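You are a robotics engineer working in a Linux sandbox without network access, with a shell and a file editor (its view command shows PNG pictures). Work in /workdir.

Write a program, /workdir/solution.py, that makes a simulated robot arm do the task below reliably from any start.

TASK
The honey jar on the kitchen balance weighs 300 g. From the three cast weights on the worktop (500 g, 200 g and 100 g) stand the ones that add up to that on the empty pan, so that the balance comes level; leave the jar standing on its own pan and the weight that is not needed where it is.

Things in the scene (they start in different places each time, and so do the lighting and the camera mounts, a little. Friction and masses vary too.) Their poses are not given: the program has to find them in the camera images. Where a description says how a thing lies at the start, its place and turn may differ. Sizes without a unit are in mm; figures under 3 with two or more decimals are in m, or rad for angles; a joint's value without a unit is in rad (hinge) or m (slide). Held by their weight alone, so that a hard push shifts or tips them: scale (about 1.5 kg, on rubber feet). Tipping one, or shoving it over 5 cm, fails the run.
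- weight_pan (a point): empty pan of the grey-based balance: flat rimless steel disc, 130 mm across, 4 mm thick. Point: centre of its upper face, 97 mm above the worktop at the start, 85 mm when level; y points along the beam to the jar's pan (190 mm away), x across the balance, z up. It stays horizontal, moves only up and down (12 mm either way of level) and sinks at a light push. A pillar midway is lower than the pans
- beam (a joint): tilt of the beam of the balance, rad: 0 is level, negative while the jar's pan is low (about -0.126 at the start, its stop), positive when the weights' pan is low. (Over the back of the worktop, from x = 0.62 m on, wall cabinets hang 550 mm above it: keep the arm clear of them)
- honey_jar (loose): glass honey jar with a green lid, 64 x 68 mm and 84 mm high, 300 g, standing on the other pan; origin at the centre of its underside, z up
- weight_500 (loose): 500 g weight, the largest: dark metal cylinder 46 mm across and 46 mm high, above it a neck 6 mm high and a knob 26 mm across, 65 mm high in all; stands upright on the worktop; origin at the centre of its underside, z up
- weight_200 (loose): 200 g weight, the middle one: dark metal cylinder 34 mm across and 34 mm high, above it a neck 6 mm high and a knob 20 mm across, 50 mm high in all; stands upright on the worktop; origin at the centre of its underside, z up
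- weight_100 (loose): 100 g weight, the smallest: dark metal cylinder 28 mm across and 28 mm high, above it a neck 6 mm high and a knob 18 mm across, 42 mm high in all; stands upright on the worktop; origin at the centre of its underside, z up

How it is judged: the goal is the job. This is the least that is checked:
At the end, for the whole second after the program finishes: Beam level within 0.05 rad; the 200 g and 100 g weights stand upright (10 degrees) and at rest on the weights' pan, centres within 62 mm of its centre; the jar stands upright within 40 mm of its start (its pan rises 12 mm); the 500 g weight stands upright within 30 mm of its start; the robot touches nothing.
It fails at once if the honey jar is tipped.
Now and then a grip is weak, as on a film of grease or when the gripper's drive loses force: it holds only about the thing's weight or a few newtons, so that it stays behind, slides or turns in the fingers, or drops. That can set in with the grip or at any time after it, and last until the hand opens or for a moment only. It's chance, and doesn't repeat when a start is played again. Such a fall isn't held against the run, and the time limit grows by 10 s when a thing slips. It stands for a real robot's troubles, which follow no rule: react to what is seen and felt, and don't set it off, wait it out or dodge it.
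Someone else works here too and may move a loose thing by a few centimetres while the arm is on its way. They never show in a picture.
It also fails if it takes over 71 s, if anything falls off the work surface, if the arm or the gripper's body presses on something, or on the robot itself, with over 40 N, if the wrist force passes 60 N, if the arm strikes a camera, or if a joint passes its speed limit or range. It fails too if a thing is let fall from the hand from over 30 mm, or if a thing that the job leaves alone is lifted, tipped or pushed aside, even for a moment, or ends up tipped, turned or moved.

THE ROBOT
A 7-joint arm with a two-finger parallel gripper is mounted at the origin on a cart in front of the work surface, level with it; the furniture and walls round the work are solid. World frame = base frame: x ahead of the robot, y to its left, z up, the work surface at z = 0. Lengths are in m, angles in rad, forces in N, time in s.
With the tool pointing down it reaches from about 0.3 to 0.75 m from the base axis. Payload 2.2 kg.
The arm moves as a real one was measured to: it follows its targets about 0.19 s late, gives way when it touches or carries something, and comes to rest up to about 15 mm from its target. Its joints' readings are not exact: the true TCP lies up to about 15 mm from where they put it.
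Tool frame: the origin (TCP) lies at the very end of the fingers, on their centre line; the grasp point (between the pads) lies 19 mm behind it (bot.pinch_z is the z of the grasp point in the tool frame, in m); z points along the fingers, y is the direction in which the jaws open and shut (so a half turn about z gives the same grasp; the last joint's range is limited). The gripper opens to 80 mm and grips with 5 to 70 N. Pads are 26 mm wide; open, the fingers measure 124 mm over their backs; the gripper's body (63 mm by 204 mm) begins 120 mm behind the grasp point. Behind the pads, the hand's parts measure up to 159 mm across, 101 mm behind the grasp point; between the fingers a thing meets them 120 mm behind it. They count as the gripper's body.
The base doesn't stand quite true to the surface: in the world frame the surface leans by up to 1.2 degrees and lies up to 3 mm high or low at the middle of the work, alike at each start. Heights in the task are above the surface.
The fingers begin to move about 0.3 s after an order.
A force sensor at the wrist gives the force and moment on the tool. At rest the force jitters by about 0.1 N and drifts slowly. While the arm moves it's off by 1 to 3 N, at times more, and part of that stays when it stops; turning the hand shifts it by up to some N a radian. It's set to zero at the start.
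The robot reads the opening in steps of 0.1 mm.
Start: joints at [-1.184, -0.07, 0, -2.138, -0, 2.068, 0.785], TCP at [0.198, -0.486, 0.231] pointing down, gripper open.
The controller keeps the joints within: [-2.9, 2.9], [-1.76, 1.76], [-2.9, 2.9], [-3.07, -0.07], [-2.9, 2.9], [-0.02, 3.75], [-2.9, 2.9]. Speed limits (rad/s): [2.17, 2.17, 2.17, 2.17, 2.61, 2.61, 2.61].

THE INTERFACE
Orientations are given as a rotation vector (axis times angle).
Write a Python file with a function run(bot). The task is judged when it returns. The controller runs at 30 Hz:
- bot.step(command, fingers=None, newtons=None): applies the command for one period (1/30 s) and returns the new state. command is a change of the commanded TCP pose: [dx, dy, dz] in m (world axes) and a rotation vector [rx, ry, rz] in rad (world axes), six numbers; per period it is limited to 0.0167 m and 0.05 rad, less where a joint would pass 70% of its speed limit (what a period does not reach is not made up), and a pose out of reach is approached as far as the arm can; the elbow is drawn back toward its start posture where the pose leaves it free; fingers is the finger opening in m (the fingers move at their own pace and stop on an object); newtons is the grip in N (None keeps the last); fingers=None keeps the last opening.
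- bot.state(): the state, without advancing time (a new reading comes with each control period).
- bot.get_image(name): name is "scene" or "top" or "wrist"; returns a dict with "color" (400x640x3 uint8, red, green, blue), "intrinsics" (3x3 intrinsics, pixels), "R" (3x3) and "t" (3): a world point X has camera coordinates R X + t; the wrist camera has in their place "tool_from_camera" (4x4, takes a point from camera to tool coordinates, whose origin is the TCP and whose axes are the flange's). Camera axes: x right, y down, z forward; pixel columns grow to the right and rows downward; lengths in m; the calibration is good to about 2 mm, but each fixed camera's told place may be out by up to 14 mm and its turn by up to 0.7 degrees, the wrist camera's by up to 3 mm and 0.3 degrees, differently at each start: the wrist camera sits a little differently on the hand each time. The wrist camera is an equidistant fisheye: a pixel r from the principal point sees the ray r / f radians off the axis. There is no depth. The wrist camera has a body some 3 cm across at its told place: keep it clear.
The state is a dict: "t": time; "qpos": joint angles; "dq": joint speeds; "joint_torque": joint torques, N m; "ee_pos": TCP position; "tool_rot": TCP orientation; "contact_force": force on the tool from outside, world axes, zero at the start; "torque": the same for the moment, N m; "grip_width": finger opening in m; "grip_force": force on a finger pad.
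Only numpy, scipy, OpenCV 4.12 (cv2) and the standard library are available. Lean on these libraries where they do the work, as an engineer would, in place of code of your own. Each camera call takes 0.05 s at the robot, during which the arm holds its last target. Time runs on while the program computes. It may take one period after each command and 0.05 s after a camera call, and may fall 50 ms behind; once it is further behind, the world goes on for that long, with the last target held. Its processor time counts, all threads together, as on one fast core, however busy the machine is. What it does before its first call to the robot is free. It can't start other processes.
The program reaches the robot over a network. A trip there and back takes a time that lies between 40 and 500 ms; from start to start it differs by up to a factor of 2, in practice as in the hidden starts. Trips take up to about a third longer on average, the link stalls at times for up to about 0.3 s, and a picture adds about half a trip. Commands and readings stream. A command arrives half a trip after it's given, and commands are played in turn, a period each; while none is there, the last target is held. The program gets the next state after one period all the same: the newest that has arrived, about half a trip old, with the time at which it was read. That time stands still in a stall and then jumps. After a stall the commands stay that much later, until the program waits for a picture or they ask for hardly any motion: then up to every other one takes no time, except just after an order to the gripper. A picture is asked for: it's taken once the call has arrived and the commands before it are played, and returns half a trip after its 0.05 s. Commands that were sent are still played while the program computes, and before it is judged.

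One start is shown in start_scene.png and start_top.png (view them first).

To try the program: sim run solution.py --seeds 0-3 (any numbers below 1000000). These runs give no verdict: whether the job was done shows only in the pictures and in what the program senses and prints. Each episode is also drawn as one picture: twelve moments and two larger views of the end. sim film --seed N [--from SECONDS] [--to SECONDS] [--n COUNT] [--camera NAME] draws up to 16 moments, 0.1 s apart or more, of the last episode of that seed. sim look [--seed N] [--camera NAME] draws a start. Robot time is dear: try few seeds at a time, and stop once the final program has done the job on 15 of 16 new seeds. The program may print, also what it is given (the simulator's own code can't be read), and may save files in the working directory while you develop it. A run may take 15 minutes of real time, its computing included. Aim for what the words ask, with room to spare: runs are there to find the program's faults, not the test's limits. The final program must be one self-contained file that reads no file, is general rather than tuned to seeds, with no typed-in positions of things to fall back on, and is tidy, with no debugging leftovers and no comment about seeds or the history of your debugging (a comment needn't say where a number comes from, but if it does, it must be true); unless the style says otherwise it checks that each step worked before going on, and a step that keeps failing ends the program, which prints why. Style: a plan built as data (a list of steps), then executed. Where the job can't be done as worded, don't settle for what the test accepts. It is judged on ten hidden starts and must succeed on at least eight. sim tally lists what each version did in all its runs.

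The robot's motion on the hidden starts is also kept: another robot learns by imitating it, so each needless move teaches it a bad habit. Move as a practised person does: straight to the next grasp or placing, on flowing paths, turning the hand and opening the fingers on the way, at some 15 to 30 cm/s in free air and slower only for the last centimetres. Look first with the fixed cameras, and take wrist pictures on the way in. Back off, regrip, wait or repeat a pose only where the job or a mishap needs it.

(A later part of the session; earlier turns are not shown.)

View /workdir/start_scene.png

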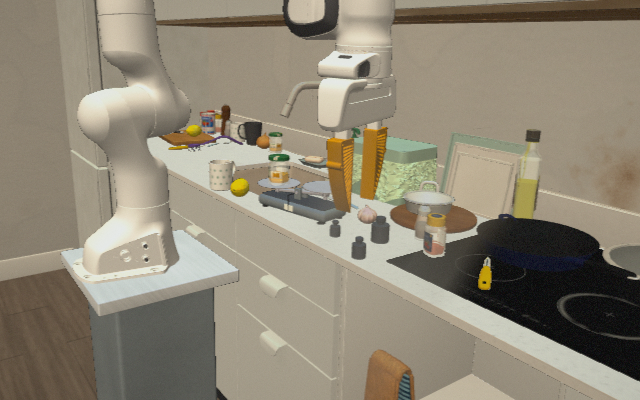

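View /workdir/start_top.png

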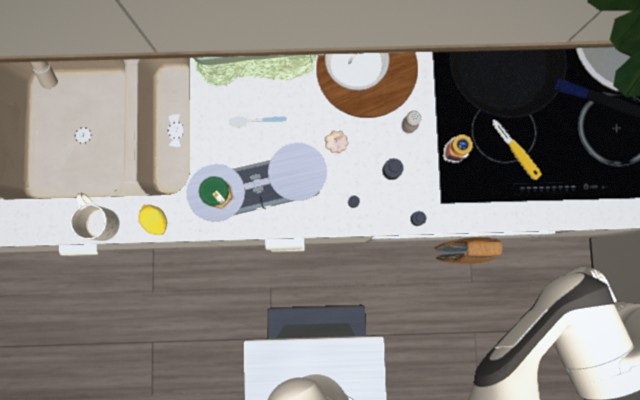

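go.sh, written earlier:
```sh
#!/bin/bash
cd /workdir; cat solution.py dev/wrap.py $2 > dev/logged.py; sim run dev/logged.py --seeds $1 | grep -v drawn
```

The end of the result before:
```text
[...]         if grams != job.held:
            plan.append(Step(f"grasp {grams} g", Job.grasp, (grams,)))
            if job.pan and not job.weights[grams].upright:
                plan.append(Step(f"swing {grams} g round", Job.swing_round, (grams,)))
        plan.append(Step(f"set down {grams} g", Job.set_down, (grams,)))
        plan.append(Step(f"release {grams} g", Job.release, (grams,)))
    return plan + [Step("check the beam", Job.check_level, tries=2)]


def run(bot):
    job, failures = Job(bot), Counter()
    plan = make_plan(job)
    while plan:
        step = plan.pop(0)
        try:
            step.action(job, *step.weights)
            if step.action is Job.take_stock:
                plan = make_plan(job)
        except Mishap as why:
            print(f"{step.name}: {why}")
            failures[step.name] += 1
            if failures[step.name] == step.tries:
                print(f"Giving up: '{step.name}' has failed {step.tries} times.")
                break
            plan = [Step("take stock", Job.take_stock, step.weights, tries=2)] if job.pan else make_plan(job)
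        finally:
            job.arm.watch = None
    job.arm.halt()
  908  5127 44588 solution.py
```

```bash
cd /workdir && sed -n 1,470p solution.py
```

```bash
cd /workdir && sed -n 470,920p solution.py; cat dev/go.sh; sim tally
```

```text
"""Balance the honey jar: stand the weights that add up to its mass on the empty pan.

The top camera gives the layout. Wrist pictures taken on the way in correct each grasp and
placing, by fitting the known shapes to the edges seen. The job is a list of steps (make_plan),
each of which checks its own result. After a mishap the robot takes stock and plans the rest anew.
"""
from collections import Counter, deque
from dataclasses import dataclass, field, replace
from itertools import combinations
from typing import Callable

import cv2
import numpy as np
from scipy.ndimage import gaussian_filter1d, uniform_filter1d
from scipy.spatial.transform import Rotation, Slerp

cv2.setNumThreads(1)

# ---------------------------------------------------------------- the things

# A solid is a stack of coaxial cylinders: (radius, bottom, top). Weights go by their grams.
WEIGHTS = {
    500: ((0.023, 0.0, 0.046), (0.013, 0.052, 0.065)),
    200: ((0.017, 0.0, 0.034), (0.010, 0.040, 0.050)),
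    100: ((0.014, 0.0, 0.028), (0.009, 0.034, 0.042)),
}
JAR, JAR_GRAMS = ((0.034, 0.0, 0.084),), 300
PAN = ((0.065, -0.004, 0.0),)
PAN_HEIGHT, PAN_TRAVEL, PAN_SPACING = 0.097, 0.012, 0.190
BEVEL = 0.0025   # of the weights' edges
FACETED = 0.993  # share of their stated radius that the faceted things show
UP = np.array([0.0, 0.0, 1.0])


class Mishap(Exception):
    """A step did not work; the text says why."""


def unit(v):
    return v / np.maximum(np.linalg.norm(v, axis=-1, keepdims=True), 1e-12)


def level_distance(a, b):
    return np.linalg.norm((a - b)[..., :2], axis=-1)


@dataclass
class Body:
    """A solid at a pose."""
    solid: tuple
    pos: np.ndarray
    axis: np.ndarray = field(default_factory=UP.copy)
    support: float = 0.0  # share of its unhidden outline that a picture confirmed
    seen: float = 0.0     # the same for its whole outline

    @property
    def radius(self):
        return self.solid[0][0]

    @property
    def upright(self):
        return abs(self.axis[2]) > 0.7

    @property
    def top(self):
        return self.pos[2] + (self.solid[-1][2] if self.upright else self.radius)

    @property
    def centre(self):
        return self.pos + self.axis * (self.solid[0][1] + self.solid[0][2]) / 2

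    def across(self):
        """Two unit vectors square to the axis; for a lying body the first is level."""
        u = unit(np.cross(self.axis, [1, 0, 0] if self.upright else UP))
        return np.array([u, np.cross(self.axis, u)])

    def rims(self):
        """Radii and heights of four circles on each cylinder that span it, bevelled edges and all."""
        bevel = 0.0 if self.solid == PAN else BEVEL
        return np.array([(FACETED * r - inward, z) for r, low, high in self.solid for inward, z in
                         ((bevel, low), (0, low + bevel), (0, high - bevel), (bevel, high))]).T


# ---------------------------------------------------------------- seeing

GAMMA = 2.2           # edges are placed in linear light, where motion blur is symmetric
EDGE_SMOOTHING = 1.4  # pixels
RING = np.array([(np.cos(a), np.sin(a)) for a in np.linspace(0, 2 * np.pi, 64, endpoint=False)])


class View:
    """A picture and its camera's place in the world; a wrist picture needs the hand's pose."""

    def __init__(self, image, tcp=None, hand=None):
        self.focal = np.diag(image["intrinsics"])[:2]
        self.principal = image["intrinsics"][:2, 2]
        self.tcp, self.hand, self.fisheye = tcp, hand, hand is not None
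        self.color = cv2.GaussianBlur(image["color"], (0, 0), 0.7)
        self.hsv = cv2.cvtColor(self.color, cv2.COLOR_RGB2HSV)
        darkest = np.minimum.reduce(cv2.split(self.color))
        self.grey = darkest / np.float32(np.percentile(darkest[::4, ::4], 90))  # the worktop is about 1
        if self.fisheye:
            mount = image["tool_from_camera"]
            self.turn, self.origin = hand.as_matrix() @ mount[:3, :3], tcp + hand.apply(mount[:3, 3])
            orange_fingers = cv2.inRange(self.hsv, (11, 100, 25), (26, 255, 255))
            self.hidden = cv2.dilate(orange_fingers, np.ones((7, 7), np.uint8))
        else:
            self.turn, self.origin = image["R"].T, -image["R"].T @ image["t"]
            self.hidden = np.zeros_like(darkest)

    def project(self, points):
        p = (np.atleast_2d(points) - self.origin) @ self.turn
        r = np.maximum(np.hypot(p[:, 0], p[:, 1]), 1e-9)
        scale = np.arctan2(r, p[:, 2]) / r if self.fisheye else 1 / p[:, 2]
        return p[:, :2] * scale[:, None] * self.focal + self.principal

    def rays(self, pixels):
        q = (np.atleast_2d(pixels) - self.principal) / self.focal
        if self.fisheye:
            angle = np.hypot(q[:, 0], q[:, 1])
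            return np.c_[q * np.sinc(angle / np.pi)[:, None], np.cos(angle)] @ self.turn.T
        return unit(np.c_[q, np.ones(len(q))]) @ self.turn.T

    def at_height(self, pixels, z):
        rays = self.rays(pixels)
        return self.origin + rays * ((z - self.origin[2]) / rays[:, 2:])

    def metres_per_pixel(self, point):
        return np.linalg.norm(point - self.origin) / self.focal[0]

    def hide(self, body):
        """Leave the pixels of this body out of later searches."""
        corners = outline(self, body)[0].round().astype(np.int32)
        cv2.fillPoly(self.hidden, [corners], 255)
        cv2.polylines(self.hidden, [corners], True, 255, 7)


def sample(image, pixels, border=0):
    pixels = pixels.astype(np.float32).reshape(len(pixels), -1, 2)
    return cv2.remap(image, pixels, None, cv2.INTER_LINEAR, borderValue=border)


def outline(view, body, count=72):
    """Evenly spaced pixels on the body's silhouette, with their outward normals."""
    ring = RING @ body.across()
    pixels = view.project(np.vstack([body.pos + r * ring + z * body.axis for r, z in body.rims().T]))
    corner = cv2.convexHull(pixels.astype(np.float32), returnPoints=False).ravel()
    following = np.roll(corner, -1)
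    side = pixels[following] - pixels[corner]
    end = np.cumsum(np.linalg.norm(side, axis=1))
    along = (np.arange(count) + 0.5) / count * end[-1]
    i = np.searchsorted(end, along)
    tangent = unit(side[i])
    spots = pixels[following[i]] - tangent * (end[i] - along)[:, None]
    on_one_cylinder = corner[i] // (4 * len(RING)) == following[i] // (4 * len(RING))
    return spots[on_one_cylinder], (tangent[:, ::-1] * [1, -1])[on_one_cylinder]


def edges(view, spots, normals, reach, dark):
    """The offset along each normal of the best edge within `reach` pixels; NaN where there is none."""
    steps = np.arange(-reach - 3.5, reach + 3.51, 0.5)
    light = sample(view.grey, spots[:, None] + normals[:, None] * steps[:, None]) ** GAMMA
    slope = gaussian_filter1d(light, 2 * EDGE_SMOOTHING, axis=1, order=1, mode="nearest")[:, 6:-6]
    steps = steps[7:-7]
    if not dark:
        slope = np.abs(slope)
    inner = slope[:, 1:-1]
    peak = (inner >= slope[:, :-2]) & (inner > slope[:, 2:]) & (inner > (0.01 if dark else 0.004))
    merit = peak * np.sqrt(np.abs(inner)) * np.exp(-0.5 * (steps / reach) ** 2)
    rows, best = np.arange(len(spots)), merit.argmax(1)
    before, top, after = (slope[rows, best + k] for k in range(3))
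    offset = steps[best] + 0.25 * (before - after) / np.minimum(before - 2 * top + after, -1e-6)
    return np.where(peak[rows, best], offset, np.nan)


def refine(view, start, height_sigma):
    """Fit the pose so that the planes through the camera and the edges seen all touch the solid."""
    body, dark = start, start.solid != PAN
    radii, heights = body.rims()
    swing_sigma = 1e-4 if body.upright else 0.5
    prior = np.c_[np.zeros((3, 2)), np.diag(1 / np.array([height_sigma, swing_sigma, 1e-4]))]
    for reach in (5, 3, 2):
        spots, normals = outline(view, body)
        visible = sample(view.hidden, spots, 255)[:, 0] == 0
        offset = edges(view, spots, normals, reach, dark)
        found = visible & np.isfinite(offset)
        if found.sum() < 15:
            return replace(start, support=0.0)
        spots, normals = (spots + normals * offset[:, None])[found], normals[found]
        planes = unit(np.cross(view.rays(spots + normals[:, ::-1] * [-1, 1]), view.rays(spots)))
        pixel = view.metres_per_pixel(body.centre)
        for tolerance in reach / np.array([2, 3, 4]):
            lean = (planes @ body.axis)[:, None]
            square = np.sqrt(np.maximum(1 - lean ** 2, 1e-3))
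            extent = heights * lean + radii * square
            touching = np.arange(len(planes)), extent.argmax(1)
            miss = (planes @ (body.pos - view.origin) + extent[touching]) / pixel
            lever = (heights - radii * lean / square)[touching]
            across = body.across()
            jacobian = np.c_[planes, lever[:, None] * (planes @ across.T)] / pixel
            trust = 1 / (1 + (miss / tolerance) ** 2)
            drift = np.r_[body.pos - start.pos, across @ (body.axis - start.axis)]
            change = np.linalg.lstsq(np.vstack([jacobian * trust[:, None], prior]),
                                     -np.r_[miss * trust, prior @ drift], rcond=None)[0]
            body = replace(body, pos=body.pos + change[:3], axis=unit(body.axis + change[3:] @ across))
    confirmed = np.sum(np.abs(miss + jacobian @ change) < 0.6 + 0.012 * body.radius / pixel)
    least_visible = (0.6 if dark else 0.35) * len(visible)
    return replace(body, support=confirmed / max(visible.sum(), least_visible), seen=confirmed / len(visible))


def proposals(view, body, reach, count):
    """Copies of the body, shifted level by up to `reach`, where its outline best meets the edges."""
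    dark = body.solid != PAN
    spots, normals = outline(view, body, 120)
    margin = reach / view.metres_per_pixel(body.centre) + 3
    low = np.clip(spots.min(0) - margin, 0, view.grey.shape[::-1]).astype(int)
    high = np.clip(spots.max(0) + margin, 0, view.grey.shape[::-1]).astype(int)
    corner = np.floor(spots.min(0))
    cells = np.round(spots - corner).astype(int)
    if np.any(high - low <= cells.max(0) + 3):
        return []
    window = np.s_[low[1]:high[1], low[0]:high[0]]
    smooth = cv2.GaussianBlur(view.grey[window], (0, 0), 1.0)
    slope = (cv2.Sobel(smooth, -1, 1, 0) + 1j * cv2.Sobel(smooth, -1, 0, 1)) / 8
    slope *= (view.hidden[window] == 0) / (np.abs(slope) + (0.03 if dark else 0.01))
    template = np.zeros(cells.max(0)[::-1] + 1, np.complex64)
    template[cells[:, 1], cells[:, 0]] = normals @ [1, 1j]
    if not dark:  # squaring makes an edge count the same whichever side is brighter
        slope, template = slope ** 2, template ** 2
    score = cv2.matchTemplate(*(cv2.merge([a.real, a.imag]) for a in (slope, template)), cv2.TM_CCORR)
    peaks = (score == cv2.dilate(score, np.ones((9, 9)))) & (score > 0.1 * np.count_nonzero(template))
    rows, columns = np.nonzero(peaks)
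    order = np.argsort(-score[rows, columns])
    pixels = view.project(body.centre) + np.c_[columns, rows][order] + low - corner
    shifts = view.at_height(pixels, body.centre[2]) - body.centre
    return [replace(body, pos=body.pos + s) for s in shifts[np.linalg.norm(shifts, axis=1) < reach][:count]]


def has_its_colour(view, body):
    """Inside their outlines, weights are dark and colourless, and the empty pan is of one even shade."""
    spots, _ = outline(view, body, 24)
    middle = spots.mean(0)
    inside = np.vstack([middle + k * (spots - middle) for k in (0.25, 0.5, 0.75)])
    inside = inside[sample(view.hidden, inside, 255)[:, 0] == 0]
    if len(inside) == 0:
        return False
    grey, tint = sample(view.grey, inside), np.ptp(sample(view.color, inside), axis=-1)
    if body.solid == PAN:
        return np.percentile(np.abs(grey - np.median(grey)), 80) < 0.1
    return np.percentile(grey, 85) < 0.8 and np.percentile(tint, 75) < 45


def locate(view, guess, reach, height_sigma=0.02, count=3):
    """The best confirmed fit within `reach` of the guess and at about its height, or None."""
    best = None
    for proposal in proposals(view, guess, reach, count):
        fit = refine(view, proposal, height_sigma)
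        plausible = abs(fit.pos[2] - guess.pos[2]) < height_sigma + 0.007
        if plausible and fit.support > (best.support if best else 0.6) and has_its_colour(view, fit):
            best = fit
            if best.support > 0.85:
                break
    return best


def search(view, solid, places):
    """A weight that stands or lies near one of the places, given as (point on a surface, reach)."""
    standing = [locate(view, Body(solid, point), reach) for point, reach in places]
    best = max(filter(None, standing), key=lambda fit: fit.support, default=None)
    if best and best.support > 0.85:
        return best
    lying = [locate(view, Body(solid, point + solid[0][0] * (UP - axis), axis), reach, 0.012, count=2)
             for point, reach in places for axis in np.c_[RING[::5], np.zeros(len(RING[::5]))]]
    sure = [fit for fit in (best, *lying) if fit and fit.support > 0.75]
    return max(sure, key=lambda fit: fit.support, default=None)


def find_balance(view, middle):
    """The empty pan, and the jar: a disc of even shade with a green lid one pan spacing from it."""
    red, green, blue = cv2.split(cv2.blur(view.color, (15, 15)).astype(np.float32))
    greenness = (green - np.maximum(red, blue)) / (green + 20)
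    discs = [refine(view, disc, 0.001) for disc in proposals(view, Body(PAN, middle + PAN_HEIGHT * UP), 0.7, 6)]
    for pan in sorted(discs, key=lambda disc: -disc.support):
        places = np.c_[pan.pos[:2] + PAN_SPACING * RING, np.full(len(RING), PAN_HEIGHT - 2 * PAN_TRAVEL)]
        lid = sample(greenness, view.project(places + JAR[0][2] * UP))
        if pan.support > 0.3 and lid.max() > 0.11 and has_its_colour(view, pan):
            return pan, Body(JAR, places[lid.argmax()])
    raise Mishap("the balance is not in the top picture")


def find_clutter(view):
    """Points on the small things that stand about on the worktop and are not hidden yet."""
    mask = ((view.grey < 0.8) & (view.hidden == 0)).astype(np.uint8)
    _, labels, stats, _ = cv2.connectedComponentsWithStats(mask)
    area = stats[:, cv2.CC_STAT_AREA]
    rows, columns = np.nonzero(((area > 40) & (area < 1500))[labels][::2, ::2])
    return view.at_height(2 * np.c_[columns, rows], 0.04)


# ---------------------------------------------------------------- moving

PERIOD = 1 / 30
SPEED, ACCELERATION, BRAKING, TURN_RATE = 0.26, 0.8, 0.45, 1.2
SINKING_SPEED, LANDING_SPEED, LANDING_LENGTH = 0.16, 0.06, 0.012
POSE_SCALE = np.array([1, 1, 1, 0.15, 0.15])  # makes lengths of all of a pose's numbers
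# The wrist reaches up among the wall cabinets with the TCP both further out and higher than this.
CABINET_X, CABINET_Z = 0.56, 0.15
DOWN = Rotation.from_rotvec([np.pi, 0, 0])


def attitude(pose):
    """A pose is x, y, z, yaw, lean. At yaw 0 the camera is ahead; lean tips the hand away from its side."""
    return Rotation.from_euler("ZY", [pose[3], -pose[4]]) * DOWN


def arc(start, goal, height, rise, sink):
    """Points from start to goal: straight up by `rise`, over at `height`, straight down by `sink`."""
    t = np.linspace(0, 1, 40)[:, None]
    leave, enter = start + rise * UP, goal + sink * UP
    first, second = np.r_[start[:2], max(height, leave[2])], np.r_[goal[:2], max(height, enter[2])]
    middle = (first + second) / 2
    curves = [(1 - t) ** 2 * a + 2 * t * (1 - t) * b + t ** 2 * c
              for a, b, c in ((leave, first, middle), (middle, second, enter))]
    return np.vstack([start, *curves, goal])


class Path:
    """An arc, or a straight line if no height is given, with the hand's turn and speed along it."""

    def __init__(self, start, goal, height=None, rise=0.0, sink=0.0):
        points = np.array([start[:3], goal[:3]]) if height is None else arc(start[:3], goal[:3], height, rise, sink)
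        points[1:, 0] = np.minimum(points[1:, 0], CABINET_X + 2 * np.maximum(CABINET_Z - points[1:, 2], 0))
        along = np.r_[0, np.cumsum(np.linalg.norm(np.diff(points, axis=0), axis=1))]
        self.length, self.sink = max(along[-1], 1e-3), sink
        self.stations, step = np.linspace(0, self.length, 200, retstep=True)
        points = np.column_stack([np.interp(self.stations, along, column) for column in points.T])
        u = np.clip((self.stations - rise) / max(self.length - rise - sink, 1e-3), 0, 1)
        self.poses = np.c_[points, start[3:] + np.outer(u * u * (3 - 2 * u), goal[3:] - start[3:])]
        slope = np.gradient(self.poses, step, axis=0)
        bend = np.linalg.norm(np.gradient(slope[:, :3], step, axis=0), axis=1)
        left = self.length - self.stations
        limit = np.min([np.select([left < LANDING_LENGTH, left < 1.2 * sink], [LANDING_SPEED, SINKING_SPEED], SPEED),
                        np.sqrt(2 * BRAKING * left) + 0.01,
                        np.sqrt(ACCELERATION / (np.abs(uniform_filter1d(bend, 9)) + 1e-6)),
                        TURN_RATE / (np.hypot(slope[:, 3], 2 * slope[:, 4]) + 1e-6)], axis=0)
        run_out = 2 * BRAKING * self.stations
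        self.speeds = np.sqrt(np.minimum.accumulate((limit ** 2 + run_out)[::-1])[::-1] - run_out)

    def pose(self, station):
        return np.array([np.interp(station, self.stations, column) for column in self.poses.T])

    def speed(self, station):
        return np.interp(station, self.stations, self.speeds)


class Arm:
    """Streams a path to the robot, bends it to a corrected goal, and trims out friction and sag."""

    def __init__(self, bot):
        self.bot = bot
        self.state = bot.state()
        self.sent_position, self.sent_attitude = self.tcp, Rotation.from_rotvec(self.state["tool_rot"])
        self.target = np.r_[self.tcp, (self.sent_attitude * DOWN.inv()).as_euler("ZYX")[0], 0.0]
        self.trail = deque([self.tcp] * 12, maxlen=12)  # the latest target positions
        self.speed, self.quickest_call = 0.0, np.inf
        self.opening = self.force = None
        self.watch = None  # called after each period; raises Mishap to break off the move
        self.aim(self.target)

    @property
    def tcp(self):
        return self.state["ee_pos"]

    @property
    def width(self):
        return self.state["grip_width"]

    @property
    def goal(self):
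        return self.path.poses[-1] + self.shift[0]

    @property
    def left(self):
        return self.path.length - self.station

    def aim(self, goal, **shape):
        self.path, self.station, self.trim = Path(self.target, goal, **shape), 0.0, np.zeros(3)
        self.shift = np.zeros((3, 5))  # of the goal: as wanted, smoothed once, smoothed twice

    def retarget(self, goal):
        self.shift[0] = goal - self.path.poses[-1]

    def advance(self, until=0.0):
        """One period along the path. A correction is spread over the way to the final descent."""
        room = self.left - self.path.sink
        blend = min(1.5 * self.speed * PERIOD / room, 0.35) if room > 0.02 else 0.35
        step = blend * (self.shift[0] - self.shift[1])
        self.shift[1] += step / max(1, np.linalg.norm(step * POSE_SCALE) / 0.005)
        self.shift[2] += 0.5 * (self.shift[1] - self.shift[2])
        pending = np.linalg.norm((self.shift[0] - self.shift[2]) * POSE_SCALE)
        pace = 1.0 if room > 0.02 else np.clip(1.4 - 5 * pending / max(self.left, 0.01), 0.0, 1.0)
        self.speed = min(self.speed + ACCELERATION * PERIOD, pace * self.path.speed(self.station))
        self.station += np.clip(self.left - until, 0, self.speed * PERIOD)
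        self.send()

    def follow(self, until=0.0):
        """Go on until only so much of the path is left."""
        while self.left > until + 1e-6:
            self.advance(until)

    def wait(self, done, seconds, until=0.0):
        """Go on along the path, then hold, until `done()`; False if that takes too long."""
        for _ in range(round(seconds / PERIOD)):
            if done():
                return True
            self.advance(until)
        return done()

    def pause(self, seconds):
        self.wait(lambda: False, seconds)

    def halt(self):
        """Brake to a stop on the path."""
        while self.speed > 0:
            self.speed = max(self.speed - 2 * ACCELERATION * PERIOD, 0.0)
            self.station += min(self.left, self.speed * PERIOD)
            self.send()
        self.aim(self.target)

    def ease_off(self):
        """Take the target back to just above the hand, so that it presses no further."""
        self.target, self.speed = np.r_[self.tcp + 0.005 * UP, self.target[3:]], 0.0
        self.aim(self.target)

    def send(self):
        self.target = self.path.pose(self.station) + self.shift[2]
        move = self.target[:3] + self.trim - self.sent_position
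        turn = (attitude(self.target) * self.sent_attitude.inv()).as_rotvec()
        command = np.r_[move, turn] / max(1, np.linalg.norm(move) / 0.0165, np.linalg.norm(turn) / 0.042)
        self.sent_position = self.sent_position + command[:3]
        self.sent_attitude = Rotation.from_rotvec(command[3:]) * self.sent_attitude
        self.state = self.bot.step(command, self.opening, self.force)
        self.trail.append(self.target[:3])
        self.adjust_trim()
        if self.watch:
            self.watch()

    def adjust_trim(self):
        """While slow, integrate the miss from the stretch of path that the lagging arm should be on."""
        stretch = np.array(self.trail)[:8]
        if np.linalg.norm(stretch[-1] - stretch[0]) > 0.04:
            self.trim *= 0.9
            return
        misses = np.linspace(stretch[:-1], stretch[1:], 8).reshape(-1, 3) - self.tcp
        miss = misses[np.linalg.norm(misses, axis=1).argmin()]
        self.trim = np.clip(self.trim + 2.0 * PERIOD * np.clip(miss, -0.006, 0.006), -0.015, 0.015)

    def look(self):
        """A wrist picture, with the hand's pose when it was taken; repeated if a stall leaves that unsure."""
        for _ in range(3):
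            before = self.bot.state()
            image = self.bot.get_image("wrist")
            after = self.state = self.bot.state()
            took = max(after["t"] - before["t"], 0.05)
            self.trail.extend([self.target[:3]] * round(took / PERIOD))
            self.quickest_call = min(self.quickest_call, took)
            moved = after["ee_pos"] - before["ee_pos"]
            if took < 1.6 * self.quickest_call or np.linalg.norm(moved) < 0.008:
                break
        share = 0.62 * (took - 0.05) / took  # how far through the call the shutter opens
```

```text
        share = 0.62 * (took - 0.05) / took  # how far through the call the shutter opens
        hand = Slerp([0, 1], Rotation.from_rotvec([before["tool_rot"], after["tool_rot"]]))(share)
        return View(image, before["ee_pos"] + share * moved, hand)


# ---------------------------------------------------------------- the job

GRIP_FORCE, BUMP_FORCE, TOUCH_FORCE = 25.0, 10.0, 6.5
TIP_HEIGHT = 0.010       # of the fingertips above what a weight stands on
TIP_HEIGHT_LYING = 0.005
FINGER_GAP = 0.013       # between each open pad and the weight
NARROW_GAP = 0.007       # the same where there is little room
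PAD_GIVE = 0.0025        # by which the opening reads less than a gripped weight's diameter
FIRST_LOOK = 0.175       # path left at the wrist camera's first look
LAST_LOOK = 0.062        # path left at the last look before a grasp: the fingertips are above the knob
SLOT_SPACING = 0.052     # between two weights on the pan
FIRST_PRESS = 0.004      # how far the first weight pushes the pan down before it is let go
RIGHTING_LEAN = 1.3      # of the hand as it sets down a weight that was picked up lying


class Job:
    """What is known of the scene, and the steps that change it."""

    def __init__(self, bot):
        self.bot, self.arm = bot, Arm(bot)
        self.needed = next(pair for pair in combinations(WEIGHTS, 2) if sum(pair) == JAR_GRAMS)
        self.weights, self.placed = {}, set()
        self.pan = self.jar = self.clutter = None  # the pan is kept at its upper stop
        self.pan_heights = []                      # the readings of that stop's height so far
        self.registered = False                    # whether the layout is in the wrist camera's terms
        self.held = self.in_hand = None            # the held weight's grams, and its pose in the tool frame

    # ---- geometry

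    def partner(self, grams):
        return JAR_GRAMS - grams

    def on_pan(self, weight):
        return (weight.upright and level_distance(weight.pos, self.pan.pos) < 0.052
                and weight.pos[2] > self.pan.pos[2] - 3 * PAN_TRAVEL)

    def obstacles(self, grams):
        """Rows of x, y, top, radius for all that stands about, apart from this weight."""
        bodies = [self.pan, self.jar] + [body for key, body in self.weights.items() if key != grams]
        rows = [(*body.centre[:2], body.top, body.radius) for body in bodies]
        return np.vstack([rows, np.c_[self.clutter, np.zeros(len(self.clutter))]])

    def clearance(self, grams, tcp, yaws):
        """For each yaw, the room (up to a comfortable 17 mm) that the open hand has at `tcp`."""
        rows = self.obstacles(grams)
        rows = rows[(rows[:, 2] > tcp[2] + 0.005) & (level_distance(rows[:, :3], tcp) < 0.25)]
        offset, above, radius = rows[:, :2] - tcp[:2], rows[:, 2] - tcp[2], rows[:, 3]
        meets_body = above > 0.12
        half_length = np.where(meets_body, 0.102, WEIGHTS[grams][0][0] + FINGER_GAP + 0.012 + 0.24 * above)
        half_width = np.where(meets_body, 0.032, 0.015)
        ahead, aside = np.c_[np.cos(yaws), np.sin(yaws)], np.c_[-np.sin(yaws), np.cos(yaws)]
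        gap = np.hypot(np.maximum(np.abs(ahead @ offset.T) - half_width, 0),
                       np.maximum(np.abs(aside @ offset.T) - half_length, 0)) - radius
        return gap.min(axis=1, initial=0.017)

    def clear_yaw(self, grams, tcp, preferred):
        """A yaw near the preferred one that leaves the open hand room at `tcp`."""
        yaws = np.arctan2(tcp[1], tcp[0]) + np.radians(np.arange(-90, 91, 3))
        return yaws[np.argmax(self.clearance(grams, tcp, yaws) - 0.004 * (yaws - preferred) ** 2)]

    def head_for(self, grams, goal, headroom, rise, sink):
        """Aim at the goal over all that stands under the way, or straight at it if it is right below."""
        start = self.arm.target
        if level_distance(start, goal) < 0.012 and np.allclose(start[3:], goal[3:], atol=0.1):
            return self.arm.aim(goal, sink=sink)
        rows = self.obstacles(grams)
        way = np.linspace(start[:2], goal[:2], 20)
        under = np.linalg.norm(rows[:, None, :2] - way, axis=2).min(1) < rows[:, 3] + 0.022
        highest = rows[under, 2].max(initial=WEIGHTS[500][-1][2])
        self.arm.aim(goal, height=max(highest + headroom, goal[2] + 1.45 * sink), rise=rise, sink=sink)

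    def choose_grasp(self, grams, preferred_yaw):
        """The pose for grasping the weight; the fingers are set to an opening that fits there."""
        weight = self.weights[grams]
        if weight.upright:
            tcp = weight.pos + TIP_HEIGHT * UP
            yaw = self.clear_yaw(grams, tcp, preferred_yaw)
        else:
            tcp = weight.centre + 0.005 * weight.axis + (TIP_HEIGHT_LYING - weight.radius) * UP
            mid_range = np.arctan2(tcp[1], tcp[0]) + np.pi / 4  # the yaw with the last joint at zero
            knob_side = np.arctan2(weight.axis[1], weight.axis[0])
            yaw = mid_range + np.clip((knob_side - mid_range + np.pi) % (2 * np.pi) - np.pi, -2.75, 2.75)
        room = self.clearance(grams, tcp, [yaw])[0]
        if room < -0.018:
            raise Mishap(f"there is no room for the fingers round the {grams} g weight")
        self.arm.opening = 2 * (weight.radius + (FINGER_GAP if room > 0.003 else NARROW_GAP))
        return np.r_[tcp, yaw, 0.0]

    def righting_yaw(self):
        """The yaw at which a leaning hand lies along the beam, on the side away from the jar."""
        beam = self.jar.pos - self.pan.pos
        return np.arctan2(beam[1], beam[0])

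    def placing_pose(self, grams, preferred_yaw):
        """The two weights go side by side, so that the second need not pass over the first."""
        away = (self.pan.pos - self.weights[self.partner(grams)].pos) * [1, 1, 0]
        if self.partner(grams) in self.placed:
            offset, press = unit(away) * np.clip(SLOT_SPACING - np.linalg.norm(away), 0.015, 0.044), PAN_TRAVEL
        else:
            sideways = unit(np.cross(away, UP))
            outwards = np.clip(CABINET_X - self.pan.pos[0], 0.014, SLOT_SPACING / 2)
            offset, press = sideways * np.copysign(outwards, sideways @ self.pan.pos), FIRST_PRESS
        centre = self.pan.pos - press * UP
        if self.in_hand.upright:
            slot = centre + offset
            pose = np.r_[slot, self.clear_yaw(grams, slot + TIP_HEIGHT * UP, preferred_yaw), 0.0]
        else:  # the leaning fingers need more room
            hand_side = unit((self.pan.pos - self.jar.pos) * [1, 1, 0])
            across = np.cross(hand_side, UP)
            slot = centre + 0.006 * hand_side + np.copysign(0.033, offset @ across) * across
            pose = np.r_[slot, self.righting_yaw(), RIGHTING_LEAN]
        pose[:3] -= attitude(pose).apply(self.in_hand.pos)
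        return pose

    def held_weight(self, tcp, hand):
        return Body(self.in_hand.solid, tcp + hand.apply(self.in_hand.pos), hand.apply(self.in_hand.axis))

    # ---- looking and feeling

    def register(self, view):
        """Shift the top camera's layout to where the wrist camera sees the weights."""
        fits = {grams: fit for grams, body in self.weights.items() if (fit := locate(view, body, 0.08))}
        if fits:
            shift = np.median([fit.pos - self.weights[grams].pos for grams, fit in fits.items()], axis=0)
            for body in (self.pan, self.jar, *self.weights.values()):
                body.pos = body.pos + shift
            self.clutter, self.registered = self.clutter + shift, True
            self.note_pan_height(self.pan.pos[2])
            self.weights.update(fits)

    def note_pan_height(self, height):
        self.pan_heights.append(height)
        self.pan.pos[2] = np.mean(self.pan_heights)

    def sight(self, view, grams):
        """Find this weight afresh, and note any other that has been moved; returns how far off it was."""
        fit = locate(view, self.weights[grams], 0.07)
        if not fit:
            raise Mishap(f"the {grams} g weight is not under the hand")
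        view.hide(fit)
        for key in set(WEIGHTS) - self.placed - {grams}:
            other = locate(view, self.weights[key], 0.05)
            if other and level_distance(other.pos, self.weights[key].pos) > 0.012:
                self.weights[key] = other
        error, self.weights[grams] = level_distance(fit.pos, self.weights[grams].pos), fit
        return error

    def see_grip(self, view):
        """Note if the held weight has slid down in the fingers."""
        expected = self.held_weight(view.tcp, view.hand)
        fit = locate(view, expected, 0.015) if self.in_hand.upright else None
        if fit and fit.pos[2] < expected.pos[2] - 0.006:
            self.in_hand.pos = view.hand.inv().apply(fit.pos - view.tcp)
        view.hide(fit or expected)

    def feel_for_bump(self):
        if self.arm.state["contact_force"][2] > BUMP_FORCE:
            self.arm.ease_off()
            raise Mishap("the hand bumped into something")

    def feel_for_surface(self, weight):
        """Fingertips that meet what the weight rests on have arrived; any other touch is a bump."""
        arm = self.arm
        if arm.state["contact_force"][2] > TOUCH_FORCE and arm.tcp[2] < weight.centre[2]:
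            weight.pos[2] = arm.tcp[2] + (0.0 if weight.upright else weight.radius)
            arm.ease_off()
        else:
            self.feel_for_bump()

    def watch_grip(self, grams):
        """From now on, break off if the fingers close any further or the hand bumps."""
        gripped = self.arm.width

        def feel():
            if self.arm.width < gripped - 0.004:
                raise Mishap(f"the {grams} g weight slipped")
            self.feel_for_bump()

        self.arm.watch = feel

    def fingers_settle(self, seconds):
        """Wait until the opening has stopped changing."""
        readings = {}

        def steady():
            readings[self.arm.state["t"]] = self.arm.width
            return len(readings) >= 3 and np.ptp(list(readings.values())[-3:]) < 0.0006

        self.arm.wait(steady, seconds)

    def close_on(self, grams):
        """Shut the fingers on the weight's body; a grip that feels weak is opened and taken again."""
        arm, diameter = self.arm, 2 * WEIGHTS[grams][0][0]
        for _ in range(3):
            arm.opening = 0.0
            arm.wait(lambda: arm.width < diameter + 0.002, 1.5)
            self.fingers_settle(0.4)
            if abs(arm.width + PAD_GIVE - diameter) > 0.004:
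                raise Mishap(f"the fingers did not close on the {grams} g weight")
            if arm.wait(lambda: arm.state["grip_force"] > GRIP_FORCE / 2, 0.2):
                return
            arm.opening = diameter + 2 * NARROW_GAP
            arm.wait(lambda: arm.width > diameter + NARROW_GAP, 1.0)
        raise Mishap(f"the grip on the {grams} g weight stays weak")

    def still_holding(self):
        """Whether a weight is still in the hand, be it only by its knob."""
        if not self.held:
            return False
        self.fingers_settle(0.6)
        (radius, _, _), (knob_radius, knob_bottom, _) = WEIGHTS[self.held]
        if self.in_hand.upright and self.arm.width < 2 * (radius - PAD_GIVE):
            self.in_hand.pos[2] = max(self.in_hand.pos[2], knob_bottom)
        return self.arm.width > 2 * knob_radius - 3 * PAD_GIVE

    def lookouts(self, lost_at):
        """Poses to search from: first right above where the hand is, then higher and further back."""
        here, pan = self.arm.target, self.pan.pos
        safe_height = pan[2] + (0.07 if level_distance(here[:3], pan) < 0.11 else 0.01)
        towards_jar = unit((self.jar.pos - pan)[:2])
        return [np.r_[here[:2], max(here[2], safe_height), here[3], 0.0],
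                *(np.r_[lost_at[:2] - [0.04, 0] - back * towards_jar, pan[2] + 0.11, 0.0, 0.0] for back in (0, 0.12))]

    def find_again(self, view, grams, lost_at):
        """Look for a weight where it last stood, below where it was lost, and on the pan."""
        below = np.r_[lost_at[:2], self.pan.pos[2] - PAN_HEIGHT]
        last = self.weights[grams]
        places = [(last.pos if last.upright else last.centre - last.radius * UP, 0.06),
                  (below, 0.18), (self.pan.pos - PAN_TRAVEL / 2 * UP, 0.07)]
        weight = search(view, WEIGHTS[grams], places)
        for _ in range(12):
            if not weight or weight.upright:
                break
            self.arm.pause(0.3)
            before, weight = weight, locate(self.arm.look(), weight, 0.08)
            if weight and level_distance(weight.pos, before.pos) < 0.003:  # it has stopped rolling
                break
        return weight

    # ---- steps

    def survey(self):
        """Find everything in the top camera's picture."""
        view = View(self.bot.get_image("top"))
        middle = view.at_height(view.principal, 0.0)[0]
        pan, jar = find_balance(view, middle)
        view.hide(pan)
        for grams, solid in WEIGHTS.items():
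            self.weights[grams] = locate(view, Body(solid, middle), 0.7, 0.001, count=8)
            if not self.weights[grams]:
                raise Mishap(f"the {grams} g weight is not in the top picture")
            view.hide(self.weights[grams])
        self.pan, self.jar, self.clutter = pan, jar, find_clutter(view)

    def grasp(self, grams):
        """Swing over the weight, correct by wrist pictures, come down round its body and close."""
        arm = self.arm
        arm.force, arm.watch = GRIP_FORCE, self.feel_for_bump
        goal = self.choose_grasp(grams, arm.target[3] if self.registered else 0.0)
        self.head_for(grams, goal, headroom=0.035, rise=0.0, sink=LAST_LOOK + 0.02)
        if not self.registered:
            arm.follow(until=FIRST_LOOK)
            self.register(arm.look())
            arm.retarget(self.choose_grasp(grams, arm.goal[3]))
        arm.follow(until=LAST_LOOK)
        if not arm.wait(lambda: arm.width > arm.opening - 0.004, 2.0, until=LAST_LOOK):
            raise Mishap("the fingers did not open")
        error = self.sight(arm.look(), grams)
        arm.retarget(self.choose_grasp(grams, arm.goal[3]))
        if error > 0.012 and self.weights[grams].seen < 0.8:  # moved and partly hidden: look from right above
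            arm.wait(lambda: level_distance(arm.tcp, arm.goal[:3]) < 0.01, 1.0, until=LAST_LOOK)
            self.sight(arm.look(), grams)
            arm.retarget(self.choose_grasp(grams, arm.goal[3]))
        weight = self.weights[grams]
        if weight.upright and not self.placed and weight.top < self.pan.pos[2]:
            self.note_pan_height(weight.pos[2] + PAN_HEIGHT)
        arm.watch = lambda: self.feel_for_surface(weight)
        arm.follow(until=0.008)
        self.close_on(grams)
        into_tool = attitude(arm.goal).inv()
        offset = np.r_[weight.pos[:2] - arm.goal[:2], weight.pos[2] - arm.tcp[2]]
        self.held, self.in_hand = grams, Body(weight.solid, into_tool.apply(offset), into_tool.apply(weight.axis))

    def swing_round(self, grams):
        """Lift a lying weight and turn it until its knob points along the beam."""
        arm = self.arm
        self.watch_grip(grams)
        arm.aim(np.r_[arm.target[:2], self.pan.pos[2] + 0.075, self.righting_yaw(), 0.0], rise=0.1)
        arm.follow()

    def set_down(self, grams):
        """Carry the weight over and lower it until it presses the pan down a little."""
        arm, partner = self.arm, self.partner(grams)
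        self.watch_grip(grams)
        goal = self.placing_pose(grams, arm.target[3])
        rise = np.clip(self.pan.pos[2] - 0.035 - arm.target[2], 0.0, 0.05)
        hang = max(self.in_hand.pos[2], TIP_HEIGHT) if self.in_hand.upright else 0.035
        self.head_for(grams, goal, headroom=hang + 0.038, rise=rise, sink=0.012)
        arm.follow(until=0.06)
        view = arm.look()
        self.see_grip(view)
        if partner in self.placed:
            self.weights[partner] = locate(view, self.weights[partner], 0.04) or self.weights[partner]
            view.hide(self.weights[partner])
        if pan := locate(view, self.pan, 0.045, height_sigma=0.0003):
            self.pan.pos[:2] = pan.pos[:2]
        arm.retarget(self.placing_pose(grams, arm.goal[3]))
        arm.follow(until=0.004)
        if not arm.wait(lambda: arm.tcp[2] < arm.goal[2] + 0.01 or arm.state["contact_force"][2] > TOUCH_FORCE, 2.0):
            raise Mishap(f"the {grams} g weight did not come down on the pan")
        if level_distance(arm.tcp, arm.goal[:3]) > 0.02:
            raise Mishap("the hand did not reach the pan")

    def release(self, grams):
        """Open, draw back past the knob, and see that the weight stands on the pan."""
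        arm, diameter = self.arm, 2 * WEIGHTS[grams][0][0]
        self.weights[grams] = Body(WEIGHTS[grams], self.held_weight(arm.goal[:3], attitude(arm.goal)).pos)
        self.held, arm.opening = None, diameter + 2 * (FINGER_GAP if self.in_hand.upright else NARROW_GAP)
        if not arm.wait(lambda: arm.width > diameter, 2.0):
            raise Mishap("the fingers did not open")
        clear = np.r_[arm.target[:2], self.pan.pos[2] + 0.085, arm.target[3], 0.0]
        if self.in_hand.upright:
            arm.aim(clear)
            arm.follow(until=0.022)
        else:
            self.straighten_up()
        weight = locate(arm.look(), self.weights[grams], 0.03)
        if not weight or not self.on_pan(weight):
            raise Mishap(f"the {grams} g weight does not stand on the pan")
        if not self.placed:
            self.note_pan_height(weight.pos[2])
        self.weights[grams] = weight
        self.placed.add(grams)

    def straighten_up(self):
        """Let the leaning hand's fingers open, lift it off the weight and point it down again."""
        arm = self.arm
        self.fingers_settle(0.6)
        back = arm.target[:3] - attitude(arm.target).apply([0, 0, 0.03])
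        arm.aim(np.r_[back[:2], self.pan.pos[2] + 0.1, arm.target[3], 0.0], rise=0.04)
        arm.follow()

    def check_level(self):
        """From above the pan, see both weights standing on it and the pan at rest at the level height."""
        arm, previous = self.arm, np.inf
        arm.follow()
        for _ in range(8):
            arm.pause(0.2)
            view = arm.look()
            for grams in self.needed:
                weight = locate(view, self.weights[grams], 0.03)
                if not weight or not self.on_pan(weight):
                    raise Mishap(f"the {grams} g weight no longer stands on the pan")
                self.weights[grams] = weight
            sunk = self.pan.pos[2] - np.mean([self.weights[grams].pos[2] for grams in self.needed])
            if abs(sunk - PAN_TRAVEL) < PAN_TRAVEL / 2 and abs(sunk - previous) < 0.002:
                print(f"Balanced: the pan has sunk by {1000 * sunk:.0f} mm and is at rest.")
                return
            previous = sunk
        raise Mishap("the beam does not come level")

    def take_stock(self, *concerned):
        """After a mishap: feel what the hand holds; if nothing, find the weights concerned again."""
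        arm, lost_at = self.arm, self.arm.tcp
        arm.halt()
        if self.still_holding():
            return
        was_closing = arm.opening == 0.0
        self.held, arm.opening = None, 2 * (WEIGHTS[max(self.needed)][0][0] + FINGER_GAP)
        if was_closing and arm.width > 0.01:  # the fingers are round something: let them come free of it
            arm.pause(0.4)
            arm.wait(lambda: arm.width > arm.opening - 0.015, 1.0)
        missing = set(concerned or self.needed)
        for pose in self.lookouts(lost_at):
            arm.aim(pose, height=pose[2], rise=max(pose[2] - arm.target[2] - 0.05, 0.0))
            arm.follow()
            view = arm.look()
            for grams, last in self.weights.items():
                if (fit := locate(view, last, 0.02)) and fit.support > 0.75:
                    self.weights[grams] = fit
                    missing.discard(grams)
                    view.hide(fit)
            for grams in sorted(missing):
                if fit := self.find_again(view, grams, lost_at):
                    self.weights[grams] = fit
                    missing.discard(grams)
            if not missing:
                self.placed = {grams for grams in self.needed if self.on_pan(self.weights[grams])}
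                return
        raise Mishap(f"the {max(missing)} g weight is nowhere to be seen")


# ---------------------------------------------------------------- the plan

@dataclass
class Step:
    name: str
    action: Callable
    weights: tuple = ()  # the action's arguments
    tries: int = 4


def make_plan(job):
    """The steps that remain, from what is known now; a weight already in the hand comes first."""
    plan = [] if job.pan else [Step("survey the worktop", Job.survey)]
    for grams in sorted(set(job.needed) - job.placed, key=lambda grams: (grams != job.held, -grams)):
        if grams != job.held:
            plan.append(Step(f"grasp {grams} g", Job.grasp, (grams,)))
            if job.pan and not job.weights[grams].upright:
                plan.append(Step(f"swing {grams} g round", Job.swing_round, (grams,)))
        plan.append(Step(f"set down {grams} g", Job.set_down, (grams,)))
        plan.append(Step(f"release {grams} g", Job.release, (grams,)))
    return plan + [Step("check the beam", Job.check_level, tries=2)]


def run(bot):
    job, failures = Job(bot), Counter()
    plan = make_plan(job)
    while plan:
        step = plan.pop(0)
        try:
            step.action(job, *step.weights)
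            if step.action is Job.take_stock:
                plan = make_plan(job)
        except Mishap as why:
            print(f"{step.name}: {why}")
            failures[step.name] += 1
            if failures[step.name] == step.tries:
                print(f"Giving up: '{step.name}' has failed {step.tries} times.")
                break
            plan = [Step("take stock", Job.take_stock, step.weights, tries=2)] if job.pan else make_plan(job)
        finally:
            job.arm.watch = None
    job.arm.halt()
#!/bin/bash
cd /workdir; cat solution.py dev/wrap.py $2 > dev/logged.py; sim run dev/logged.py --seeds $1 | grep -v drawn
version 1, dev/cap.py: 8 runs, on seeds 0-7; peak wrist force 0 N, highest fall 0 mm, largest shift of a thing to be left alone 3 mm
version 2, dev/ex1.py: 2 runs, on seeds 1-2; peak wrist force 3 N, highest fall 0 mm, largest shift of a thing to be left alone 3 mm
version 3, dev/ex2.py: 3 runs, on seeds 2-4; peak wrist force 10 N, highest fall 2 mm, largest shift of a thing to be left alone 3 mm
version 4, dev/logged.py: 4 runs, on seeds 0-3; peak wrist force 4 N, highest fall 0 mm, largest shift of a thing to be left alone 12 mm
version 5, dev/logged.py: 3 runs, on seeds 0-2; peak wrist force 4 N, highest fall 1 mm, largest shift of a thing to be left alone 12 mm
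version 6, dev/logged.py: 4 runs, on seeds 4-7; peak wrist force 4 N, highest fall 0 mm, largest shift of a thing to be left alone 12 mm
version 7, dev/logged.py: 1 runs, on seeds 8; peak wrist force 3 N, highest fall 0 mm, largest shift of a thing to be left alone 12 mm
version 8, dev/logged.py: 1 runs, on seeds 9; peak wrist force 4 N, highest fall 85 mm, largest shift of a thing to be left alone 12 mm
version 9, dev/logged.py: 1 runs, on seeds 10; peak wrist force 4 N, highest fall 2 mm, largest shift of a thing to be left alone 12 mm
version 10, dev/logged.py: 3 runs, on seeds 11-13; peak wrist force 14 N, highest fall 650 mm, largest shift of a thing to be left alone 12 mm
version 11, dev/logged.py: 8 runs, on seeds 14-21; peak wrist force 4 N, highest fall 1 mm, largest shift of a thing to be left alone 12 mm
The program as it stands hasn't run.
```

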